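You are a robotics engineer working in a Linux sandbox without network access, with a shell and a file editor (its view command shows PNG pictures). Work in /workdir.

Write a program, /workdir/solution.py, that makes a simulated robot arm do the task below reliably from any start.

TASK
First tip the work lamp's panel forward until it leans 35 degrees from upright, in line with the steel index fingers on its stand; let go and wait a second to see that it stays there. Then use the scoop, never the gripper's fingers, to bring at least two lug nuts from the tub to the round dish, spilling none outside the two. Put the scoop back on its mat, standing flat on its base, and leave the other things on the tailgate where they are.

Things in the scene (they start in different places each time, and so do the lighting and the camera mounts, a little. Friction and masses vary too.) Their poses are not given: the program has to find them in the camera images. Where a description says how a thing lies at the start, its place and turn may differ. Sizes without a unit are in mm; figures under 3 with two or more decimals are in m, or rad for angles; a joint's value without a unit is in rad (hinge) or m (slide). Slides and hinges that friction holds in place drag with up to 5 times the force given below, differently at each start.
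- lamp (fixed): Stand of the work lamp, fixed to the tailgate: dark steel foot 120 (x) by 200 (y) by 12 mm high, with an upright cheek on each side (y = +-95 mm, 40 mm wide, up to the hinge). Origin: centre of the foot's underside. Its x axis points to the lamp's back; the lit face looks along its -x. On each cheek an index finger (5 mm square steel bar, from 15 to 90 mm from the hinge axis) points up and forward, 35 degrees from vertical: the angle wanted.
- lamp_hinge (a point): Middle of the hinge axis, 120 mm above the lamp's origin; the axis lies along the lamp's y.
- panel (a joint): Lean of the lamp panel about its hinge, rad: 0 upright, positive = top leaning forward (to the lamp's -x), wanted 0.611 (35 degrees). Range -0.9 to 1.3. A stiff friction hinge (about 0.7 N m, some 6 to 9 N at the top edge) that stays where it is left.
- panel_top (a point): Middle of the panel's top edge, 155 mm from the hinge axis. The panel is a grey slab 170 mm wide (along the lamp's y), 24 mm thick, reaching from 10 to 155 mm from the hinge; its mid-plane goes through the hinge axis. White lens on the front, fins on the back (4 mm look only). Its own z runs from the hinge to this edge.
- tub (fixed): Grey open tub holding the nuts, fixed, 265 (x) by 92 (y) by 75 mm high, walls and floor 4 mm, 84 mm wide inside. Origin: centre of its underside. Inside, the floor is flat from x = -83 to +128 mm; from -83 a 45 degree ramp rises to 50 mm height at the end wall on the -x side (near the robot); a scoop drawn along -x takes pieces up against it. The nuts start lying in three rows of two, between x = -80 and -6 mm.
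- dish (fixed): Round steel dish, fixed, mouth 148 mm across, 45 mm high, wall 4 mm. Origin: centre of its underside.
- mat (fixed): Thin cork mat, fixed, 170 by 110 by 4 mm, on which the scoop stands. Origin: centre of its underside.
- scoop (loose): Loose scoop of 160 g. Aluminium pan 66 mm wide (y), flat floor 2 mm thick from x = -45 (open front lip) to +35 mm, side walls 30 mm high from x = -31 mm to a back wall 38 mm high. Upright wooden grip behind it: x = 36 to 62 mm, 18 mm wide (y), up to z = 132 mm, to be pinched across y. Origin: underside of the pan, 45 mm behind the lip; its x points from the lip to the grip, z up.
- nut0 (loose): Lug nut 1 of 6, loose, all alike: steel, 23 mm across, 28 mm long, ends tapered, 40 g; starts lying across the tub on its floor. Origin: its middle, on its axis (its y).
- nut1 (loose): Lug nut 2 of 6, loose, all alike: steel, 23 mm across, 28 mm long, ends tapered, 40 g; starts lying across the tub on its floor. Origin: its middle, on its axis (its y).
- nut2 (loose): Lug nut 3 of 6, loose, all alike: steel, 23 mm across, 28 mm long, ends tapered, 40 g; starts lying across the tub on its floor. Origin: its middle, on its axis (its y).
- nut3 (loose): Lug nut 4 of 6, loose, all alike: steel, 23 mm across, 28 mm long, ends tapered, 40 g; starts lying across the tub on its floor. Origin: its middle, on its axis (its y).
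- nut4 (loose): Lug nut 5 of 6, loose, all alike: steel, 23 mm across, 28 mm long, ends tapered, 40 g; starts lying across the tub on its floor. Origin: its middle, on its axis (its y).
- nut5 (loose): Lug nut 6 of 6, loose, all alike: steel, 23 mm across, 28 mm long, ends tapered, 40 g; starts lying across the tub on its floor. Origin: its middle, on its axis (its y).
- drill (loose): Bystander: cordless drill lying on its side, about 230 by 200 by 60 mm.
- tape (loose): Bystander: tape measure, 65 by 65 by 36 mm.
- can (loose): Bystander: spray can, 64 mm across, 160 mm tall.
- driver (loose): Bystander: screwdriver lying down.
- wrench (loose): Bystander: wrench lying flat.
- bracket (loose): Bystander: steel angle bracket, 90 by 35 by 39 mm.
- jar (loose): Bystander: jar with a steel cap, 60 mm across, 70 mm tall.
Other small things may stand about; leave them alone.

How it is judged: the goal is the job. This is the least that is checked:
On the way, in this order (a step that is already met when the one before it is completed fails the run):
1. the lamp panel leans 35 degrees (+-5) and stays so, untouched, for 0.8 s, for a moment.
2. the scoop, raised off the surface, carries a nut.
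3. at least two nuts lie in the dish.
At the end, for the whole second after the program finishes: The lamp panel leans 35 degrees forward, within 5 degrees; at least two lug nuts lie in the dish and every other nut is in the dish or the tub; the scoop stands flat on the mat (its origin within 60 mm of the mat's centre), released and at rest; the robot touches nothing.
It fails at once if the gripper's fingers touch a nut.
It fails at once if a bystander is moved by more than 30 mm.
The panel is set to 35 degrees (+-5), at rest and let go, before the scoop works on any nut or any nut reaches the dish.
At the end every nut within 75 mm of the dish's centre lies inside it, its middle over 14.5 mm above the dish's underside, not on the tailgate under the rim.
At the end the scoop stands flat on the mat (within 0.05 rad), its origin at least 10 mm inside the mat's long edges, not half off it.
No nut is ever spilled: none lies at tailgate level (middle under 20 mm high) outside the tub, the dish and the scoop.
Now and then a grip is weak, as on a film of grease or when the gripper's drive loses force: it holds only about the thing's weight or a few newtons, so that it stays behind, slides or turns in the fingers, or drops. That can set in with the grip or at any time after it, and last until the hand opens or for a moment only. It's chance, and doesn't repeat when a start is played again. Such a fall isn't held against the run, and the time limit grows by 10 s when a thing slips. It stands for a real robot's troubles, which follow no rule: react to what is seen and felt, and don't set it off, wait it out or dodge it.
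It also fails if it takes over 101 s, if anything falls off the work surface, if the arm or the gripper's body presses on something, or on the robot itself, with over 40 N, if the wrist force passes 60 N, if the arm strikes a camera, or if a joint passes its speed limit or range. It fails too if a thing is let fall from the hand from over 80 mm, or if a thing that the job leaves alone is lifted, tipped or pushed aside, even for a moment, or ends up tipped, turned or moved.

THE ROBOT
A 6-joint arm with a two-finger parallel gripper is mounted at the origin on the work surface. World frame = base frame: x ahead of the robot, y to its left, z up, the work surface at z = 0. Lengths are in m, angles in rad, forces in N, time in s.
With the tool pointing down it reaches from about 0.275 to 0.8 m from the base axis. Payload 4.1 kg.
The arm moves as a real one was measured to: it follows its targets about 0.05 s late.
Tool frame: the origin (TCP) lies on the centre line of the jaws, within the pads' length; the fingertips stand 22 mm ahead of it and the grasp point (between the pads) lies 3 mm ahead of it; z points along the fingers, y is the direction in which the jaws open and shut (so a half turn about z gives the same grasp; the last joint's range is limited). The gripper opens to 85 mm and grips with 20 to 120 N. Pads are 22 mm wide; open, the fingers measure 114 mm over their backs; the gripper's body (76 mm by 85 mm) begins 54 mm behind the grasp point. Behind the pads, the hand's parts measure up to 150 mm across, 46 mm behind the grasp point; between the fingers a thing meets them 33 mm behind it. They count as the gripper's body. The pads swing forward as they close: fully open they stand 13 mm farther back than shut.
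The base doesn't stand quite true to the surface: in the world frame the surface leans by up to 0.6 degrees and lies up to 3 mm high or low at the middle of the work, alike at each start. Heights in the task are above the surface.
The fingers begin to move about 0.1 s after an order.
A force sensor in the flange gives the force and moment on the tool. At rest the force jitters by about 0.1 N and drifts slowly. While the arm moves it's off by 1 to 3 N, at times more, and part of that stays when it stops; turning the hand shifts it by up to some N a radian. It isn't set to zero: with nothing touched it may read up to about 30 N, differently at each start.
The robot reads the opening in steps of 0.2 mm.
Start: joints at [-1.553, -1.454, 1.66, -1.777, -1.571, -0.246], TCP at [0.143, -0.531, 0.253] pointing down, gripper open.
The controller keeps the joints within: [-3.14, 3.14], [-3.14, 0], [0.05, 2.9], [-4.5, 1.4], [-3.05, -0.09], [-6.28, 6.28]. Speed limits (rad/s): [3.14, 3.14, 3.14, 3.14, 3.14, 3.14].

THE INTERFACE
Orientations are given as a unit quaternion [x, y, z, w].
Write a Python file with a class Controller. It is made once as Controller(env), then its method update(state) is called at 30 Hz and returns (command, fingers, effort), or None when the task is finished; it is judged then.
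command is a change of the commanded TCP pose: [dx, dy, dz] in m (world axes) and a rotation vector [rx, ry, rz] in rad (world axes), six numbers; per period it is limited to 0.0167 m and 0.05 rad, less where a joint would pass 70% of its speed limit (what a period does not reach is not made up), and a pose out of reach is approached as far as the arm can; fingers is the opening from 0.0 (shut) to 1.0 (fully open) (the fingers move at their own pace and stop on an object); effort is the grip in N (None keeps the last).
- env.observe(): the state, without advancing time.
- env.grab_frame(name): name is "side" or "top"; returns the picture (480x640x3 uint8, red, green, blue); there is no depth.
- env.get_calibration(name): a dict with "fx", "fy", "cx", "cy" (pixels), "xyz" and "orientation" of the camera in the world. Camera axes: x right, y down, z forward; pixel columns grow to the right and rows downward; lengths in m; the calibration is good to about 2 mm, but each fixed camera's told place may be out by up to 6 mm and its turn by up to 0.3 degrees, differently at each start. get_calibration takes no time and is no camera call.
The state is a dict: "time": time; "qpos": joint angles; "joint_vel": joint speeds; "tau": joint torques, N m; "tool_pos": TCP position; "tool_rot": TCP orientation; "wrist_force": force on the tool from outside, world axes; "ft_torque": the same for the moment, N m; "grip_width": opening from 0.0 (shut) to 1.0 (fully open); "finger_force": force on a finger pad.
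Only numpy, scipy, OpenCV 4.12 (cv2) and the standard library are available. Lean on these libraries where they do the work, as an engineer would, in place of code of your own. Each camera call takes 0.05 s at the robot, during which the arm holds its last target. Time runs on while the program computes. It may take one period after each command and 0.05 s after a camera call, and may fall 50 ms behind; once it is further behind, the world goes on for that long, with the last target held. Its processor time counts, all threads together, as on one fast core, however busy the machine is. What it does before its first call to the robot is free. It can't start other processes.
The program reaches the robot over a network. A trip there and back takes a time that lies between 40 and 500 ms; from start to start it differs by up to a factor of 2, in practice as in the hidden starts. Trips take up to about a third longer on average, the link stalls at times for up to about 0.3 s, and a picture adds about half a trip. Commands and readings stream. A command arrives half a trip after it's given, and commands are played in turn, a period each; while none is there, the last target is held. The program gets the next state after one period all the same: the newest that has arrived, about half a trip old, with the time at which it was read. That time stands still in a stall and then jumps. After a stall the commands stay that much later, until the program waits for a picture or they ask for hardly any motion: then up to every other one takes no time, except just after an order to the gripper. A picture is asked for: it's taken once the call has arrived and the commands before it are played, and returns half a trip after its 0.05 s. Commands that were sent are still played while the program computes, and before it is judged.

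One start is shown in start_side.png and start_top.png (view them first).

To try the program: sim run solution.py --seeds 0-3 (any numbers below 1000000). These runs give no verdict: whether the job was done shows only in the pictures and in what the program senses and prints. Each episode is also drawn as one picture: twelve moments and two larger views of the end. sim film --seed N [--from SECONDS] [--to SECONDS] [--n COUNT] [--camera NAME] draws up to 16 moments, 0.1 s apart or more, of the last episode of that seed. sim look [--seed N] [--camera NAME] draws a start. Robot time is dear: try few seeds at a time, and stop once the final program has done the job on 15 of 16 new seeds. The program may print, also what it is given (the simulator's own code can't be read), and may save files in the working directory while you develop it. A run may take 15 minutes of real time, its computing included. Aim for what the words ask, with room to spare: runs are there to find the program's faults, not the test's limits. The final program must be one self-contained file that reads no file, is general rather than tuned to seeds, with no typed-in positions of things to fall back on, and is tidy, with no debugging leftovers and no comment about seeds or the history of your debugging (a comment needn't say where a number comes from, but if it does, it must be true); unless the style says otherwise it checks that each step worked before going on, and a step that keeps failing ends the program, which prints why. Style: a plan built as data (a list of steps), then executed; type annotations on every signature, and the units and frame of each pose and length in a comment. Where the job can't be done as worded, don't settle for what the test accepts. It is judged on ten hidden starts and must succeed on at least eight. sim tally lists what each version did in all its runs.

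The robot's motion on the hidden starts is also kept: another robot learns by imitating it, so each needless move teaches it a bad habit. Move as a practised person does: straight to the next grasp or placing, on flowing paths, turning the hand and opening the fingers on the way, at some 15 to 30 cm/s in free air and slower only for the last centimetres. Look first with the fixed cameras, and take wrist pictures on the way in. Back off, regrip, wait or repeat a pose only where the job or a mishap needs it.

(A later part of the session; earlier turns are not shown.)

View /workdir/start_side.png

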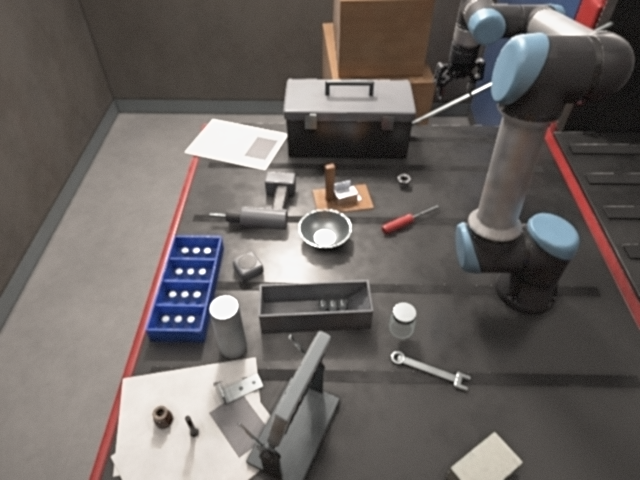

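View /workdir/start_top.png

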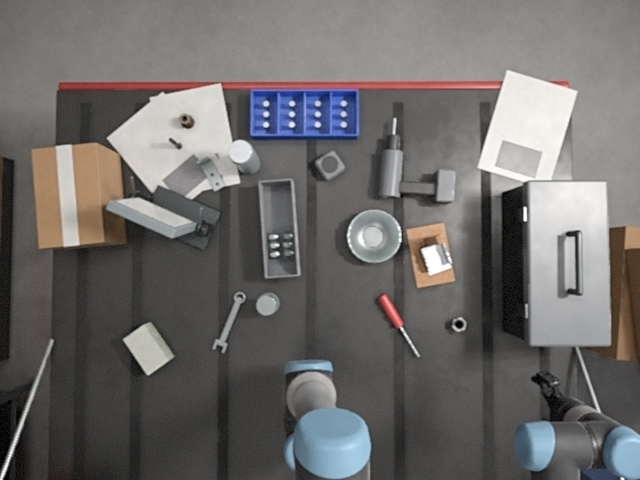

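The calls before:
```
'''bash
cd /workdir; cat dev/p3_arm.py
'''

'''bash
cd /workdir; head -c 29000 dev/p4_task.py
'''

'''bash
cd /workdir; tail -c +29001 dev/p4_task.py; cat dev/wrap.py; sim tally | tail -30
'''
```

```text

# ----------------------------------------------------------------------------- the arm

PERIOD = 1.0 / 30.0  # s
FREE_SPEED, TURN_SPEED = 0.30, 1.2  # m/s, rad/s
FULL_OPENING = 0.085  # m
HAND_DOWN = np.diag([1.0, -1.0, -1.0, 1.0])  # turns a z-up frame into a tool frame pointing down

Command = tuple[Array, float, float]
Action = Generator[Command, None, Any]


@dataclass(frozen=True)
class Via:
    """A world pose to pass, and the speeds (m/s, rad/s) of the leg that leads to it."""
    frame: Array
    speed: float = FREE_SPEED
    turn: float = TURN_SPEED


def trajectory(start: Array, vias: Sequence[Via], blend: float) -> list[Array]:
    """World poses, one a period, through the vias, with corners and ends smoothed over `blend` (s)."""
    frames = np.array([start] + [via.frame for via in vias])
    rotations = Rotation.from_matrix(frames[:, :3, :3])
    lengths = np.linalg.norm(np.diff(frames[:, :3, 3], axis=0), axis=1)
    angles = (rotations[:-1].inv() * rotations[1:]).magnitude()
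    times = np.cumsum([0.0] + [max(length / via.speed, angle / via.turn, 1e-3)
                               for length, angle, via in zip(lengths, angles, vias)])
    pad = round(2.5 * blend / PERIOD)
    ticks = np.clip(np.arange(-pad, np.ceil(times[-1] / PERIOD) + pad + 1) * PERIOD, 0.0, times[-1])
    quaternions = Slerp(times, rotations)(ticks).as_quat()
    quaternions[1:] *= np.cumprod(np.sign((quaternions[1:] * quaternions[:-1]).sum(1)))[:, None]
    places = np.column_stack([np.interp(ticks, times, frames[:, k, 3]) for k in range(3)])
    smooth = gaussian_filter1d(np.hstack([places, quaternions]), blend / PERIOD, axis=0, mode="nearest", truncate=2.5)
    return [rigid(xyz, matrix) for xyz, matrix in zip(smooth[1:, :3], Rotation.from_quat(smooth[1:, 3:]).as_matrix())]


class Arm:
    """Turns paths into commands and keeps track of the commanded tool pose."""

    def __init__(self, state: dict[str, Any]) -> None:
        self.forces: deque[Array] = deque(maxlen=30)
        self.sense(state)
        self.target = self.tool  # commanded tool pose, world
        self.opening, self.effort = FULL_OPENING, 40.0  # m, N

    def sense(self, state: dict[str, Any]) -> None:
        self.state = state
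        self.forces.append(np.array(state["wrist_force"]))

    @property
    def tool(self) -> Array:
        """Measured tool pose, world."""
        return rigid(self.state["tool_pos"], Rotation.from_quat(self.state["tool_rot"]).as_matrix())

    @property
    def force(self) -> Array:
        """Wrist force (N, world axes), with the sensor's offset still in it."""
        return np.mean(list(self.forces)[-2:], axis=0)

    @property
    def jolt(self) -> Array:
        """Wrist force (N, world axes) over what was usual in the last second."""
        return self.force - np.median(self.forces, axis=0)

    @property
    def width(self) -> float:
        """Measured opening, m."""
        return self.state["grip_width"] * FULL_OPENING

    def resync(self, state: dict[str, Any]) -> None:
        """Takes the measured pose as the commanded one if the arm has come to rest somewhere else."""
        self.sense(state)
        offset = inverse(self.target) @ self.tool
        astray = np.linalg.norm(offset[:3, 3]) > 0.004 or Rotation.from_matrix(offset[:3, :3]).magnitude() > 0.02
        if astray and np.abs(state["joint_vel"]).max() < 0.02:
            self.target = self.tool

    def command(self, target: Array) -> Command:
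        """One period's step towards a tool pose (world)."""
        shift = target[:3, 3] - self.target[:3, 3]
        turn = Rotation.from_matrix(target[:3, :3] @ self.target[:3, :3].T).as_rotvec()
        scale = max(1.0, np.linalg.norm(shift) / 0.016, np.linalg.norm(turn) / 0.049)
        shift, turn = shift / scale, turn / scale
        self.target = rigid(self.target[:3, 3] + shift, Rotation.from_rotvec(turn).as_matrix() @ self.target[:3, :3])
        return np.r_[shift, turn], self.opening / FULL_OPENING, self.effort

    def move(self, vias: Sequence[Via], carried: Array = np.eye(4), blend: float = 0.12,
             until: Callable[[], bool] = lambda: False) -> Action:
        """Leads the frame `carried` (given in the tool frame) through the vias; True if `until` stopped it."""
        back = inverse(carried)
        for frame in trajectory(self.target @ carried, vias, blend):
            if until():
                return True
            yield self.command(frame @ back)
        return False

    def hold(self, seconds: float) -> Action:
        for _ in range(round(seconds / PERIOD)):
            yield self.command(self.target)
```

```text

# ----------------------------------------------------------------------------- keeping clear

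# Spheres round the hand: centre in the tool frame and radius, m.
HAND_SPHERES = np.array([[0, 0, -0.01, 0.028], [0, 0.042, -0.048, 0.028], [0, -0.042, -0.048, 0.028],
                         [0, 0, -0.09, 0.05], [0, 0, -0.15, 0.05], [0, 0, -0.21, 0.05]])
WRIST = np.array([0.0, 0.0, -0.26])  # centre of the wrist, tool frame, m
WRIST_REACH = 0.26, 0.84  # from the base axis, m
ROOM = 0.02  # clearance wanted, m


def box_distance(points: Array, frame: Array, low: Sequence[float], high: Sequence[float]) -> Array:
    """Distance (m) of world points from a box given by its corners (m) in `frame`."""
    local = apply(inverse(frame), points)
    return np.linalg.norm(local - np.clip(local, low, high), axis=-1)


def post_distance(points: Array, centre: Array, radius: float, height: float) -> Array:
    """Distance (m) of world points from a cylinder standing at world x, y (m)."""
    return np.hypot(np.maximum(np.linalg.norm(points[..., :2] - centre, axis=-1) - radius, 0.0),
                    np.maximum(points[..., 2] - height, 0.0))


def clearance(scene: Scene, tools: Sequence[Array], held: Array | None = None) -> float:
    """Least gap (m) at these tool poses between the hand, with the scoop it holds, and obstacles or its reach."""
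    spheres = HAND_SPHERES
    if held is not None:
        spheres = np.vstack([spheres, np.c_[apply(held, SCOOP_CORNERS), np.zeros(len(SCOOP_CORNERS))]])
    points = np.array([apply(tool, spheres[:, :3]) for tool in tools])
    (_, stand), (_, panel) = lamp_model(scene.lamp)
    tub = np.array([TUB_HALF_LENGTH, TUB_HALF_WIDTH, TUB_HEIGHT])
    gaps = [post_distance(points, scene.can, CAN_RADIUS, CAN_HEIGHT),
            box_distance(points, stand, (-0.06, -0.12, 0.0), (0.03, 0.12, 0.2)),
            box_distance(points, panel, (-0.016, -PANEL_HALF_WIDTH, 0.0), (0.016, PANEL_HALF_WIDTH, PANEL_REACH)),
            box_distance(points, on_surface(*scene.tub), -tub, tub) + 0.01]
    if held is None:
        gaps += [post_distance(points, scene.dish, DISH_RADIUS, DISH_HEIGHT) + 0.01, points[..., 2] + 0.02]
    radii = np.array([np.linalg.norm(apply(tool, WRIST)[:2]) for tool in tools])
    return float(min((np.min(gaps, axis=0) - spheres[:, 3]).min(),
                     radii.min() - WRIST_REACH[0], WRIST_REACH[1] - radii.max()))


def raised(frame: Array, height: float) -> Array:
    """A world pose moved up by `height` (m)."""
    return pose((0.0, 0.0, height)) @ frame


def at_height(frame: Array, z: float) -> Array:
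    """A world pose moved up or down to world height z (m)."""
    return raised(frame, z - frame[2, 3])


def turn_between(start: Array, end: Array) -> Array:
    """Rotation vector (rad, world axes) from one pose to another."""
    return Rotation.from_matrix(end[:3, :3] @ start[:3, :3].T).as_rotvec()


def between(start: Array, end: Array, share: float) -> Array:
    """The pose part of the way from one world pose to another."""
    return rigid(start[:3, 3] + share * (end[:3, 3] - start[:3, 3]),
                 Rotation.from_rotvec(share * turn_between(start, end)).as_matrix() @ start[:3, :3])


def round_base(start: Array, end: Array) -> list[Via]:
    """Vias from one world pose to another: straight, but bowed out where that would crowd the base."""
    shares = np.linspace(0.0, 1.0, 13)[1:]
    frames = [between(start, end, share) for share in shares]
    nearest = min(frames, key=lambda frame: np.linalg.norm(frame[:2, 3]))[:2, 3]
    bow = nearest * max(0.0, min(0.35, np.linalg.norm(end[:2, 3])) / np.linalg.norm(nearest) - 1.0)
    return [Via(pose((*(4 * share * (1 - share) * bow), 0.0)) @ frame) for share, frame in zip(shares, frames)]


# ----------------------------------------------------------------------------- the job

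CAMERAS = ("top", "side")
SEEN = 0.4  # least edge evidence for a thing to count as seen
TIP_AHEAD, PAD_HALF_WIDTH = 0.022, 0.011  # fingertips in the tool frame, m
PUSH_OVERLAP = 0.020  # how far the fingertips reach past the panel's top edge, m
PUSH_EXTRA = 0.025  # the panel stays this far behind the fingertips' nominal place, rad
GRASP = pose(PINCH) @ HAND_DOWN  # usual tool pose in the scoop's frame
LIP = pose((LIP_X, 0.0, 0.0))  # middle of the lip's underside in the scoop's frame
APPROACH_OPENING = 0.050  # m
GRIP_FORCE, WEAK_FORCE = 80.0, 25.0  # N
MOST_SLANT = 1.05  # of the hand from the vertical when it stands a toppled scoop up, rad
LOOKOUT_RADIUS = 0.31  # from the base axis, where the hand hides nothing from the cameras, m
FEELING_SPEED = 0.014  # where the scoop may touch down, m/s
CARRY_PITCH = 0.30  # lip up, rad
CARRY_HEIGHT = 0.096  # of the scoop's lowest corner over the tailgate, m
ENTRY_X = 0.008  # where the lip comes down behind the nuts, tub frame, m
PLACE_X = LIP_X - 0.008  # where the lip is put on the mat, mat frame, m

# Paths of the lip: x and z (m), pitch (rad, positive is lip up) and the speed to get there (m/s).
# Those in the tub are in its frame with z from its floor; the pour is about the dish's origin.
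Path = Sequence[tuple[float, float, float, float]]
LEVEL_ENTRY = ((ENTRY_X, 0.086, 0.0, 0.15), (ENTRY_X, 0.010, 0.0, 0.13), (ENTRY_X - 0.002, 0.001, 0.0, FEELING_SPEED))
STEEP_ENTRY = ((0.025, 0.086, -0.5, 0.15), (0.025, 0.030, -0.5, 0.10), (0.025, 0.001, -0.5, 0.02),
               (-0.030, 0.001, -0.35, 0.06), (-0.065, 0.001, -0.2, 0.06))
UP_THE_RAMP = ((-0.078, 0.001, 0.0, 0.07), (-0.091, 0.014, 0.11, 0.03), (-0.103, 0.027, 0.22, 0.03),
               (-0.103, 0.040, CARRY_PITCH, 0.04), (-0.092, 0.075, CARRY_PITCH, 0.10), (-0.090, 0.125, CARRY_PITCH, 0.14))
# This one runs the other way, in the tub's frame turned by half a turn.
UP_THE_END_WALL = ((-0.010, 0.086, -0.4, 0.15), (-0.010, 0.030, -0.4, 0.10), (-0.010, 0.001, -0.4, 0.02),
                   (-0.060, 0.001, -0.25, 0.06), (-0.108, 0.001, 0.0, 0.05), (-0.122, 0.001, 0.0, 0.025),
                   (-0.122, 0.035, CARRY_PITCH, 0.03), (-0.105, 0.075, CARRY_PITCH, 0.08), (-0.100, 0.125, CARRY_PITCH, 0.14))
POUR = ((0.010, 0.082, 0.0, 0.10), (0.012, 0.052, -0.28, 0.08), (0.014, 0.040, -0.45, 0.06),
        (0.018, 0.040, -0.80, 0.06), (0.026, 0.062, -0.80, 0.08), (0.022, CARRY_HEIGHT, 0.0, 0.15))


def along(frame: Array, path: Path, turn: float = TURN_SPEED) -> list[Via]:
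    """World vias for a path of the lip given in `frame`; `turn` in rad/s."""
    return [Via(frame @ pose((x, 0.0, z), pitch=pitch), speed, turn) for x, z, pitch, speed in path]


def lowest(lip: Array) -> float:
    """World height (m) of the scoop's lowest corner for a world pose of its lip."""
    return float(apply(lip @ inverse(LIP), SCOOP_CORNERS)[:, 2].min())


class Failure(Exception):
    """A step did not do what it should."""


class Slip(Failure):
    """The grip is weak, or the scoop has moved in the fingers or left them."""


class Job:
    """The steps' actions and checks, and what is known of the scene."""

    def __init__(self, env: Any, arm: Arm) -> None:
        self.env, self.arm = env, arm
        self.corrections = np.zeros((2, 6))  # of the top and side cameras
        self.scene: Scene
        self.first_views: dict[str, View] = {}
        self.scoop: Array | None = None  # world pose of the scoop when out of the hand; None if unknown
        self.held = inverse(GRASP)  # scoop pose in the tool frame
        self.lost_at = np.zeros(2)  # world x, y (m) of the scoop when it was last in the hand
        self.holding = False
        self.awkward = False  # it was taken lying, so the grasp serves only to stand it up
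        self.loaded = False  # nuts may lie in the pan
        self.delivered = False  # enough nuts were seen in the dish
        self.strokes = self.pours = 0

    # --- looking

    def look(self, name: str) -> View:
        picture = self.env.grab_frame(name)
        self.arm.resync(self.env.observe())
        return View(picture, self.env.get_calibration(name), self.corrections[CAMERAS.index(name)])

    def solids(self) -> Placed:
        """What may hide the scoop or the dish."""
        return lamp_model(self.scene.lamp) + tub_model(self.scene.tub) + [(FINGERS, self.arm.target)]

    def survey(self) -> None:
        """Finds the things in both cameras and checks that each was really seen."""
        self.first_views = {name: self.look(name) for name in CAMERAS}
        views = list(self.first_views.values())
        scene, scoop = find_scene(views)
        found = {"lamp": lamp_model(scene.lamp), "tub": tub_model(scene.tub), "dish": dish_model(scene.dish),
                 "mat": mat_model(scene.mat), "scoop": [(SCOOP, scoop)]}
        for name, placed in found.items():
            if support(views, placed) < SEEN:
                raise Failure(f"the {name} was not found")
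        self.scene, self.scoop, self.corrections = scene, scoop, scene.corrections

    # --- the lamp

    def pusher(self, lean: float, side: float) -> Array:
        """World tool pose at which the shut fingers touch the panel's back (side 1) or front (-1) at a lean (rad)."""
        lamp = on_surface(*self.scene.lamp[:3])
        panel = panel_pose(lamp, lean)
        if side * lean > 0:  # it leans away from the fingers, so their tips meet its face
            tips = apply(panel, (side * PANEL_HALF_THICK, 0.0, PANEL_REACH - PUSH_OVERLAP))
        else:  # its top edge meets their flank
            tips = apply(panel, (side * PANEL_HALF_THICK, 0.0, PANEL_REACH)) - PUSH_OVERLAP * UP
        return pose(tips + side * PAD_HALF_WIDTH * lamp[:3, 0] + TIP_AHEAD * UP, wrap(yaw_of(lamp), np.pi)) @ HAND_DOWN

    def tip_panel(self) -> Action:
        """Pushes the panel's top along its arc with shut fingers, lets go and waits."""
        arm, lean = self.arm, self.scene.lamp[3]
        side = 1.0 if lean < LEAN_WANTED else -1.0
        arc = [self.pusher(angle, side) for angle in np.linspace(lean - side * 0.2, LEAN_WANTED + max(side, 0) * PUSH_EXTRA, 16)]
        top = HINGE_HEIGHT + PANEL_REACH * np.cos(lean) + PANEL_HALF_THICK * abs(np.sin(lean))
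        vias = round_base(arm.target, at_height(arc[0], top + TIP_AHEAD + 0.03)) + [Via(arc[0], 0.15)]
        vias += [Via(frame, 0.08) for frame in arc[1:-2]] + [Via(frame, 0.04) for frame in arc[-2:]]
        arm.opening, rest = 0.0, arm.force
        yield from arm.move(vias, until=lambda: np.linalg.norm(arm.force - rest) > 48.0)
        away = side * 0.02 * on_surface(*self.scene.lamp[:3])[:3, 0]
        yield from arm.move([Via(pose(away + 0.05 * UP) @ arm.target, 0.15)], blend=0.08)
        yield from arm.hold(0.7)  # with the retreat and the pictures, over a second

    def check_panel(self) -> None:
        views, stand = [self.look(name) for name in CAMERAS], self.scene.lamp[:3]

        def model(lean: Array) -> Placed:
            return lamp_model(np.r_[stand, lean])

        leans = sorted(np.arange(-0.9, 1.3, 0.05)[:, None], key=lambda p: -support(views, model(p)[1:], slack=2.0))
        self.scene.lamp[3] = lean = best_fit(views, model, leans[:3])[0]
        print(f"the panel leans {np.degrees(lean):.1f} degrees")
        if abs(lean - LEAN_WANTED) > np.radians(3.0):
            raise Failure("the panel is not in line with the index fingers")

    # --- moving the scoop

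    def lip(self) -> Array:
        """Commanded world pose of the lip."""
        return self.arm.target @ self.held @ LIP

    def weak(self) -> bool:
        return self.arm.state["finger_force"] < WEAK_FORCE

    def in_tub(self, scoop: Array) -> bool:
        """Whether a scoop at this world pose is in or over the tub."""
        x, y, _ = apply(inverse(on_surface(*self.scene.tub)), scoop[:3, 3])
        return abs(x) < TUB_HALF_LENGTH and abs(y) < TUB_HALF_WIDTH

    def on_tub_floor(self) -> bool:
        """Whether the held scoop stands flat in the tub, facing the ramp."""
        lip = self.lip()
        return (self.in_tub(lip @ inverse(LIP)) and not self.awkward and lip[2, 3] < 0.012 and tilt_of(lip) < 0.05
                and abs(wrap(yaw_of(lip) - self.scene.tub[2])) < 0.3)

    def carry(self, vias: Sequence[Via], blend: float = 0.12, until: Callable[[], bool] = lambda: False) -> Action:
        """Leads the lip through the vias; True if `until` stopped it."""
        arm, rest = self.arm, self.arm.force

        def stop() -> bool:
            if arm.width < 0.010:
                self.holding = False
                raise Slip("the scoop has left the fingers")
            if until():
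                return True
            if np.linalg.norm(arm.force - rest) > 30.0:
                raise Failure("the scoop has run into something")
            return False

        return (yield from arm.move(vias, self.held @ LIP, blend, stop))

    def room(self, vias: Sequence[Via]) -> float:
        """Least clearance (m) on the lip's way through the vias."""
        frames, back = [via.frame for via in vias], inverse(self.held @ LIP)
        return clearance(self.scene, [between(a, b, share) @ back for a, b in zip(frames, frames[1:])
                                      for share in (0.0, 0.25, 0.5, 0.75, 1.0)], self.held)

    def crossing(self, goal: Array, pitch: float, speed: float) -> list[Via]:
        """Vias for the lip up and across to above a world pose, at a pitch (rad), as low as is clear."""
        start, options = self.lip(), []
        turn = wrap(yaw_of(goal) - yaw_of(start))
        if abs(turn) > 2.0:  # in a half turn the pan swings through the side it is going to
            to_the_left = goal[1, 3] > start[1, 3]
            turn = turn % (2 * np.pi) - (0.0 if to_the_left == (np.cos(yaw_of(start)) < 0) else 2 * np.pi)
        if abs(self.arm.state["qpos"][5] - turn) > 5.5:  # the last joint would come near its limit
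            turn -= np.sign(turn) * 2 * np.pi
        to_grip = pose((GRIP_MIDDLE[0] - LIP_X, 0.0, 0.0))
        first, last = ((pose(end[:3, 3], yaw_of(end), pitch) @ to_grip)[:2, 3] for end in (start, goal))
        for height in (CARRY_HEIGHT, CAN_HEIGHT + 0.03, CAN_HEIGHT + 0.1):
            height -= lowest(pose(pitch=pitch) @ inverse(to_grip))
            options.append([Via(on_surface(*(first + share * (last - first)), yaw_of(start) + share * turn, height)
                                @ pose(pitch=pitch) @ inverse(to_grip), speed) for share in np.linspace(0, 1, 7)])
            if self.room(options[-1]) > ROOM:
                break
        return max(options, key=self.room)

    def check_hold(self) -> None:
        if self.arm.width < 0.010:
            self.holding = False
            raise Slip("the scoop has left the fingers")
        if self.weak():
            raise Slip("the grip has gone weak")

    def reseat(self, view: View, tolerance: float) -> bool:
        """Takes over the scoop's pose in the hand if the pan has moved by more than `tolerance` (m)."""
        if self.awkward or self.arm.width < 0.010:
            return False
        slip, evidence = find_slip(view, self.arm.target @ self.held, self.solids())
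        moved = np.abs(apply(shifted(np.eye(4), slip), SCOOP_CORNERS) - SCOOP_CORNERS).max(0)
        if evidence < 0.3 or (moved[2] < tolerance and moved[0] < 0.014):
            return False
        self.held = shifted(self.held, slip)
        return True

    def check_seat(self, view: View, tolerance: float) -> None:
        """Raises Slip unless the scoop sits firmly, within `tolerance` (m) of how it was grasped."""
        if self.reseat(view, tolerance):
            raise Slip("the scoop has moved in the fingers")
        self.check_hold()

    def sees_load(self, view: View) -> bool:
        """False if the pan looks empty."""
        texture = pan_texture(view, self.arm.target @ self.held, self.solids())
        return texture is None or texture > 0.028

    # --- taking the scoop

    def toppled_grasp(self, scoop: Array) -> tuple[Array, Array]:
        """World tool pose for a scoop that has fallen over, and the scoop pose to treat it as having.

        The hand can lean only so far when it stands the scoop up. Beyond that the scoop is put down
        tilted on its heel and rocks onto its base when let go, so it is treated as already turned.
        """
        options = []
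        for roll, slant in product(np.radians(np.arange(-75, 91, 15)), np.arange(-1.5, 1.51, 0.15)):
            tool = scoop @ pose((GRIP_MIDDLE[0], 0.0, 0.095), roll, slant) @ HAND_DOWN
            if tilt_of(tool @ HAND_DOWN) > 0.9:
                continue
            tips = apply(tool, rectangle(PAD_HALF_WIDTH, APPROACH_OPENING / 2 + 0.008, TIP_AHEAD - 0.002))
            sunk = max(0.0, on_surface(*tool[:2, 3], 0.0, 0.004)[2, 3] - tips[:, 2].min()) / -tool[2, 2]
            tool = tool @ pose((0.0, 0.0, -sunk))
            cramped = max(0.0, 0.01 - clearance(self.scene, [tool]))
            cost = 4 * tilt_of(tool @ HAND_DOWN) ** 2 + slant ** 2 + 0.1 * np.sin(2 * roll) ** 2 + 50 * (sunk + cramped)
            options.append((cost, tool, roll, slant))
        if not options:
            raise Failure("the scoop lies where it can't be grasped")
        _, tool, roll, slant = min(options, key=lambda option: option[0])
        heel = pose((GRIP_MIDDLE[0], 0.0, 0.0), roll)
        return tool, scoop @ heel @ pose(pitch=slant - np.clip(slant, -MOST_SLANT, MOST_SLANT)) @ inverse(heel)

    def grasp(self) -> Action:
        """Brings the open fingers round the scoop's grip and shuts them."""
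        arm, scoop, self.scoop = self.arm, self.scoop, None
        tilt = tilt_of(scoop)
        self.awkward = tilt > 0.45
        tool, scoop = self.toppled_grasp(scoop) if self.awkward else (scoop @ GRASP, scoop)
        tool = min(tool, tool @ pose(yaw=np.pi), key=lambda t: np.linalg.norm(turn_between(arm.target, t)))
        self.held = inverse(tool) @ scoop
        arm.opening = APPROACH_OPENING
        vias = [Via(tool, 0.08 if tilt < 0.05 else 0.025)]
        if np.linalg.norm(tool[:3, 3] - arm.target[:3, 3]) > 0.05:
            above = tool @ pose((0.0, 0.0, -0.075))
            if self.awkward:
                vias = [Via(at_height(above, CAN_HEIGHT + 0.07), turn=0.8), Via(above, 0.12)] + vias
            else:
                level = at_height(between(arm.target, above, 0.3), max(arm.target[2, 3], above[2, 3]))
                vias = [Via(level), Via(above), Via(tool @ pose((0.0, 0.0, -0.025)), 0.2)] + vias
        if (yield from arm.move(vias, until=lambda: np.linalg.norm(arm.jolt) > 12.0)):
            yield from arm.move([Via(arm.tool @ pose((0.0, 0.0, -0.005)), 0.15)], blend=0.02)
            raise Slip("the hand met something on its way to the scoop")
        arm.opening, arm.effort = 0.0, GRIP_FORCE
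        for _ in range(round(1.2 / PERIOD)):
            if not self.weak() or arm.width < 0.010:
                break
            yield from arm.hold(PERIOD)
        self.holding = True

    def lift(self) -> Action:
        """Raises the scoop off what it stands on; one that may hold nuts is tipped back."""
        lip = self.lip()
        vias = [Via(raised(lip, 0.025), 0.12)]
        if self.loaded and not self.awkward:
            tipped = pose(lip[:3, 3], yaw_of(lip), CARRY_PITCH)
            tipped = raised(tipped, lowest(lip) + 0.006 - lowest(tipped))
            vias = [Via(tipped, 0.06, 0.5), Via(at_height(tipped, 0.128), 0.12)]
        yield from self.carry(vias, 0.08, self.weak)

    def pick_up(self) -> Action:
        yield from self.grasp()
        if self.on_tub_floor():  # the stroke goes on from here
            self.loaded = False
        else:
            yield from self.lift()

    def check_grip(self) -> None:
        self.check_hold()
        if not self.on_tub_floor():
            view = self.look("side")
            self.check_seat(view, 0.010)
            self.loaded = self.loaded and not self.awkward and self.sees_load(view)

    def check_usable_grip(self) -> None:
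        self.check_grip()
        if self.awkward:
            raise Slip("the scoop is held askew")

    # --- the nuts

    def stroke(self) -> list[Via]:
        """The lip's way through the tub. Later strokes are for nuts that have rolled back along it."""
        floor = on_surface(*self.scene.tub, TUB_WALL)
        if self.on_tub_floor():
            return [Via(self.lip())] + along(floor, UP_THE_RAMP, 0.5)
        if self.strokes == 0:
            return along(floor, LEVEL_ENTRY + UP_THE_RAMP, 0.5)
        if self.strokes % 2 == 1:
            return along(floor, STEEP_ENTRY + UP_THE_RAMP, 0.5)
        return along(floor @ pose(yaw=np.pi), UP_THE_END_WALL, 0.5)

    def go_to_tub(self) -> Action:
        if not (self.loaded or self.on_tub_floor()):
            entry = replace(self.stroke()[0], turn=TURN_SPEED)
            yield from self.carry(self.crossing(entry.frame, 0.0, 0.28) + [entry])

    def check_over_tub(self) -> None:
        if not (self.loaded or self.on_tub_floor()):
            self.check_seat(self.look("side"), 0.009)

    def scoop_nuts(self) -> Action:
        """Draws the scoop through the tub, giving way where it rubs on the floor, a wall or the ramp."""
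        if self.loaded:
            return
        arm, vias = self.arm, self.stroke()
        self.strokes += not self.on_tub_floor()
        self.loaded = True
        for _ in range(5):
            if not (yield from self.carry(vias, 0.08, lambda: self.weak() or np.linalg.norm(arm.jolt) > 9.0)):
                return
            self.check_hold()
            give, here = pose(0.003 * arm.jolt / np.linalg.norm(arm.jolt)), arm.tool @ self.held @ LIP
            gaps = [np.linalg.norm(via.frame[:3, 3] - here[:3, 3]) for via in vias]
            legs = [np.linalg.norm(a.frame[:3, 3] - b.frame[:3, 3]) for a, b in zip(vias, vias[1:])]
            leg = int(np.argmin(np.add(gaps[:-1], gaps[1:]) - legs))
            vias = [Via(give @ here)] + [replace(via, frame=give @ via.frame) for via in vias[leg + 1:]]
            yield from arm.move([Via(vias[0].frame, 0.1)], self.held @ LIP, 0.03)
            yield from arm.hold(0.3)
        yield from self.carry([Via(at_height(self.lip(), 0.125), 0.1)])

    def check_load(self) -> None:
        view = self.look("side")
        self.check_seat(view, 0.012)
        self.loaded = self.loaded and self.sees_load(view)
        if not self.loaded:
            raise Failure("the pan is empty")

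    def pour(self) -> Action:
        """Carries the nuts to the dish and tips them in, from the side where there is room."""
        if not self.loaded:
            return
        options = []
        for turn in sorted(np.arange(-3.0, 3.1, 0.2), key=abs):
            tipping = along(on_surface(*self.scene.dish, yaw_of(self.lip()) + turn), POUR, 0.7)
            options.append(self.crossing(tipping[0].frame, CARRY_PITCH, 0.2) + tipping)
            if self.room(options[-1]) > ROOM:
                break
        yield from self.carry(max(options, key=self.room))
        self.loaded = False
        self.pours += 1

    def count_nuts(self, name: str, view: View, others: Placed) -> None:
        """Raises Failure if the named camera shows too few nuts in the dish; the first pour must leave no doubt."""
        count = nuts_in_dish(self.first_views[name], view, self.scene.dish, others)
        if count is None:
            return
        print(f"about {count:.1f} nuts lie in the dish")
        if count < (2.0 if self.pours < 2 else 1.6):
            raise Failure("too few nuts lie in the dish")
        self.delivered = True

    def check_dish(self) -> None:
        """A slip matters here only if the scoop has fallen or is needed again."""
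        view = self.look("side")
        moved = self.reseat(view, 0.012)
        if self.arm.width < 0.010:
            self.check_hold()
        try:
            self.count_nuts("side", view, self.solids() + [(SCOOP, self.arm.target @ self.held)])
        except Failure as error:
            raise Slip(f"{error}, and the scoop has slipped") if moved or self.weak() else error

    # --- putting the scoop down

    def mat_place(self) -> Array:
        """World pose of the lip for the scoop on the mat, the way round that suits the hand."""
        x, y, yaw = self.scene.mat

        def cost(place: Array) -> float:
            tool = place @ inverse(self.held @ LIP)
            leaning_out = abs(apply(tool, WRIST)[1]) - abs(tool[1, 3])
            return (abs(wrap(yaw_of(place) - yaw_of(self.lip()))) + 20 * leaning_out
                    + 100 * max(0.0, ROOM - clearance(self.scene, [tool], self.held)))

        return min((on_surface(x, y, yaw + turn, MAT_THICK) @ pose((PLACE_X, 0.0, 0.0)) for turn in (0.0, np.pi)), key=cost)

    def set_down(self, place: Array, doubt: float) -> Action:
        """Lowers the lip, tilted as it is, onto a world pose, feels for the last `doubt` (m) and opens the fingers."""
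        arm, lip = self.arm, self.lip()
        end = rigid(place[:3, 3], lip[:3, :3])
        end = raised(end, place[2, 3] + 0.0005 - lowest(end))
        near = at_height(end, min(end[2, 3] + doubt, lip[2, 3]))
        vias = [Via(at_height(end, lip[2, 3]), 0.1), Via(near, 0.14), Via(end, FEELING_SPEED)]
        if (yield from self.carry(vias, 0.08, lambda: arm.jolt[2] > 6.0 and self.lip()[2, 3] < near[2, 3] + 0.01)):
            yield from arm.move([Via(arm.tool, 0.1)], blend=0.02)
        arm.opening, self.holding = APPROACH_OPENING, False
        yield from arm.hold(0.35)
        self.scoop = place @ inverse(LIP)

    def to_mat(self) -> Action:
        place = self.mat_place()
        if self.awkward:  # it is raised clear of everything and turned upright on the way
            to_pinch = inverse(LIP) @ pose(PINCH)
            way = [Via(at_height(lip @ to_pinch, 0.25) @ inverse(to_pinch), 0.15, 0.7) for lip in (self.lip(), place)]
        else:
            way = self.crossing(place, 0.0, 0.28)
        yield from self.carry(way + [Via(raised(place, 0.05), 0.18)])
        moved = self.reseat(self.look("side"), 0.009)
        yield from self.set_down(place, 0.025 if moved or self.awkward or self.weak() else 0.009)

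    def withdraw(self) -> Action:
        """Draws the open fingers off the grip; slowly if the scoop may still lean on the hand."""
        clear = self.arm.target @ pose((0.0, 0.0, -0.11 if self.awkward else -0.07))
        yield from self.arm.move([Via(clear, 0.06 if self.awkward else 0.2)], blend=0.1)

    def put_back(self) -> Action:
        yield from self.to_mat()
        yield from self.withdraw()

    def check_finish(self) -> None:
        """Looks that the scoop stands on the mat, and into the dish if the lamp hid that earlier."""
        side = self.look("side")
        self.scoop = find_standing_scoop([side], self.scene.mat, MAT_THICK, self.solids())
        x, y, _ = apply(inverse(on_surface(*self.scene.mat)), self.scoop[:3, 3])
        if scoop_evidence([side], self.scoop, self.solids()) < 0.5 or abs(x) > 0.04 or abs(y) > 0.025:
            self.scoop = None
            raise Slip("the scoop does not stand on the mat")
        if not self.delivered:
            self.count_nuts("top", self.look("top"), [])

    # --- after a slip

    def let_go(self) -> Action:
        """Puts the scoop down, in the tub if it is over that and else on the mat, and opens the hand."""
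        arm, lip = self.arm, self.lip()
        if not self.holding:
            arm.opening = APPROACH_OPENING
        elif self.awkward:
            yield from self.put_back()
            self.scoop = None  # it may have turned in the fingers
        elif self.in_tub(lip @ inverse(LIP)) and lip[2, 3] < 0.2:
            floor = on_surface(*self.scene.tub, TUB_WALL)
            x = apply(inverse(floor), lip[:3, 3])[0]
            facing_ramp = abs(wrap(yaw_of(lip) - yaw_of(floor))) < np.pi / 2
            place = floor @ (pose((np.clip(x, -0.07, ENTRY_X), 0.0, 0.0)) if facing_ramp
                             else pose((np.clip(x, 0.035, 0.115), 0.0, 0.0), np.pi))
            yield from self.set_down(place, 0.026)
        elif np.linalg.norm(lip[:2, 3] - self.scene.mat[:2]) < 0.09 and lip[2, 3] < 0.06:
            yield from self.set_down(on_surface(*lip[:2, 3], yaw_of(lip), MAT_THICK), 0.012)
        else:
            yield from self.to_mat()

    def find_scoop(self) -> Action:
        """Looks for the scoop where it was put down or, failing that, from out of the cameras' way."""
        arm = self.arm
        if self.scoop is not None:
            yield from arm.hold(0.3)
            slip, evidence = find_slip(self.look("side"), self.scoop, self.solids())
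            if evidence > 0.45 and slip[1] > -0.012 and abs(slip[2]) < 0.45:
                flat = abs(slip[1]) < 0.012 and abs(slip[2]) < 0.09
                self.scoop = shifted(self.scoop, (slip[0] - (PINCH - GRIP_MIDDLE)[2] * slip[2], 0.0, 0.0) if flat else slip)
                return
        if np.linalg.norm(arm.target[:2, 3]) > LOOKOUT_RADIUS + 0.01:
            self.lost_at = near = (arm.tool @ self.held)[:2, 3]
            clear = arm.target
```

```text
@ pose((0.0, 0.0, -0.06))
            lookout = pose((*(LOOKOUT_RADIUS * near / np.linalg.norm(near)), 0.3), yaw_of(arm.target @ HAND_DOWN)) @ HAND_DOWN
            yield from arm.move([Via(clear, 0.2), Via(at_height(clear, max(clear[2, 3], 0.26)), 0.2), Via(lookout, 0.22, 0.6)])
        views = [self.look(name) for name in CAMERAS]
        self.scoop = None
        options = [find_standing_scoop(views, self.scene.mat, MAT_THICK, self.solids()),
                   find_fallen_scoop(views, list(self.first_views.values()), self.lost_at, self.scene.mat, self.solids())]
        evidence = [-1.0 if scoop is None else scoop_evidence(views, scoop, self.solids()) for scoop in options]
        if max(evidence) < SEEN:
            raise Failure("the scoop was not found")
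        scoop = options[0 if evidence[0] > max(0.52, evidence[1] - 0.05) else int(np.argmax(evidence))]
        ground = on_surface(*scoop[:2, 3], 0.0)[2, 3]
        if scoop is options[1] and tilt_of(scoop) < 0.1 and scoop[2, 3] < ground + 0.012:
            scoop = find_standing_scoop(views, scoop[:2, 3], TUB_WALL * self.in_tub(scoop), self.solids())
        self.scoop = scoop


# ----------------------------------------------------------------------------- the plan

@dataclass(frozen=True)
class Step:
    """An action and its check, with the steps to do in its place after a failure or after a slip."""
    act: Callable[[Job], Action] | None
    check: Callable[[Job], None] | None
    after_failure: tuple[str, ...]
    after_slip: tuple[str, ...] = ()


RELEASE = ("let go", "find the scoop")
REGRASP = (*RELEASE, "pick up the scoop")
RETRIEVE = (*RELEASE, "take it as it lies")
FETCH = ("go to the tub", "scoop up nuts")
STEPS = {
    "survey": Step(None, Job.survey, ("survey",)),
    "tip the panel": Step(Job.tip_panel, Job.check_panel, ("tip the panel",)),
    "pick up the scoop": Step(Job.pick_up, Job.check_usable_grip, REGRASP, REGRASP),
    "go to the tub": Step(Job.go_to_tub, Job.check_over_tub, (*REGRASP, "go to the tub"), (*REGRASP, "go to the tub")),
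    "scoop up nuts": Step(Job.scoop_nuts, Job.check_load, FETCH, (*REGRASP, *FETCH)),
    "pour": Step(Job.pour, Job.check_dish, (*FETCH, "pour"), (*REGRASP, "pour")),
    "put the scoop back": Step(Job.put_back, Job.check_finish, (*REGRASP, *FETCH, "pour", "put the scoop back"),
                               (*RETRIEVE, "put the scoop back")),
    "let go": Step(Job.let_go, None, ("let go",), ("let go",)),
    "find the scoop": Step(Job.find_scoop, None, ("find the scoop",)),
    "take it as it lies": Step(Job.pick_up, Job.check_grip, RETRIEVE, RETRIEVE),
    "clear up": Step(Job.put_back, None, (), ()),
}
PLAN = ["survey", "tip the panel", "pick up the scoop", "go to the tub", "scoop up nuts", "pour", "put the scoop back"]
MOST_FAILURES = 4  # of one step


class Controller:
    def __init__(self, env: Any) -> None:
        self.arm = Arm(env.observe())
        self.job = Job(env, self.arm)
        self.commands = self.execute(PLAN)

    def execute(self, plan: Sequence[str]) -> Action:
        """Runs the plan's steps in turn, putting in the remedies of those that fail."""
        queue, failures = deque(plan), Counter()
        while queue:
            name = queue.popleft()
            step = STEPS[name]
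            try:
                if step.act:
                    yield from step.act(self.job)
                if step.check:
                    step.check(self.job)
            except Failure as error:
                print(f"{self.arm.state['time']:.1f} s, {name}: {error}")
                failures[name] += 1
                if failures[name] < MOST_FAILURES:
                    queue.extendleft(reversed(step.after_slip if isinstance(error, Slip) else step.after_failure))
                else:
                    print(f"giving up: '{name}' keeps failing ({error})")
                    queue = deque(["clear up"] if self.job.holding and name != "clear up" else [])

    def update(self, state: dict[str, Any]) -> Command | None:
        self.arm.sense(state)
        return next(self.commands, None)


import pickle, traceback, sys as _sys
_Base = Controller
class _Env:
    def __init__(s, env, c): s.e=env; s.c=c
    def observe(s): return s.e.observe()
    def get_calibration(s,n): return s.e.get_calibration(n)
    def grab_frame(s,n):
        im=s.e.grab_frame(n); c=s.c
        c.pics.append((_sys._getframe(2).f_code.co_name,n,im,s.e.get_calibration(n),c.arm.target.copy(),s.e.observe(),c.job.held.copy()))
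        if n=='side' and len(c.pics)%1==0: s.save()
        return im
    def save(s):
        c=s.c
        if hasattr(c.job,'scene'): pickle.dump((c.log,c.pics,c.job.scene.__dict__),open(f'/workdir/data/x{c.key}.pk','wb'))
class Controller(_Base):
    def __init__(s, env):
        s.pics=[]; s.log=[]; s.key='%d'%(env.get_calibration('top')['xyz'][0]*1e8); print('KEY',s.key)
        s.w=_Env(env,s); _Base.__init__(s,s.w)
    def where(s):
        g=s.commands; n=[]
        while g is not None and hasattr(g,'gi_code'): n.append(g.gi_code.co_name); g=g.gi_yieldfrom
        return n[1] if len(n)>1 else ''
    def update(s,st):
        try: c=_Base.update(s,st)
        except Exception: print(traceback.format_exc()); c=None
        s.log.append((s.where(),st,s.arm.target.copy()))
        if c is None or np.linalg.norm(st['wrist_force']-s.log[0][1]['wrist_force'])>40: s.w.save()
        return s.hook(c,st) if c is not None else c
    def hook(s,c,st): return c
def _spy(name,fmt):
    f=globals()[name]
    def g(*a,**k):
        r=f(*a,**k); print('  .',name,fmt(r)); return r
    globals()[name]=g
_spy('find_slip',lambda r:f'{(r[0]*(1e3,1e3,57.3)).round(1)} {r[1]:.2f}')
_spy('pan_texture',lambda r:r and round(r,3))
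version 1, cap.py: 2 runs, on seeds 0-1; peak wrist force 0 N, highest fall 0 mm, largest shift of a thing to be left alone 0 mm
version 2, cap.py: 24 runs, on seeds 0-23; peak wrist force 0 N, highest fall 0 mm, largest shift of a thing to be left alone 0 mm
version 3, exp.py: 1 runs, on seeds 2; peak wrist force 22 N, highest fall 16 mm, largest shift of a thing to be left alone 0 mm
version 4, exp.py: 1 runs, on seeds 2; peak wrist force 61 N, highest fall 0 mm, largest shift of a thing to be left alone 0 mm
version 5, exp.py: 4 runs, on seeds 3-6; peak wrist force 11 N, highest fall 36 mm, largest shift of a thing to be left alone 0 mm
version 6, exp.py: 4 runs, on seeds 3,7-9; peak wrist force 20 N, highest fall 29 mm, largest shift of a thing to be left alone 0 mm
version 7, exp.py: 4 runs, on seeds 0-1,10-11; peak wrist force 66 N, highest fall 57 mm, largest shift of a thing to be left alone 0 mm
version 8, exp.py: 4 runs, on seeds 12-15; peak wrist force 63 N, highest fall 64 mm, largest shift of a thing to be left alone 6 mm
version 9, exp.py: 3 runs, on seeds 12-13,15; peak wrist force 53 N, highest fall 79 mm, largest shift of a thing to be left alone 3 mm
version 10, exp.py: 2 runs, on seeds 16-17; peak wrist force 15 N, highest fall 49 mm, largest shift of a thing to be left alone 0 mm
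The program as it stands hasn't run.
```

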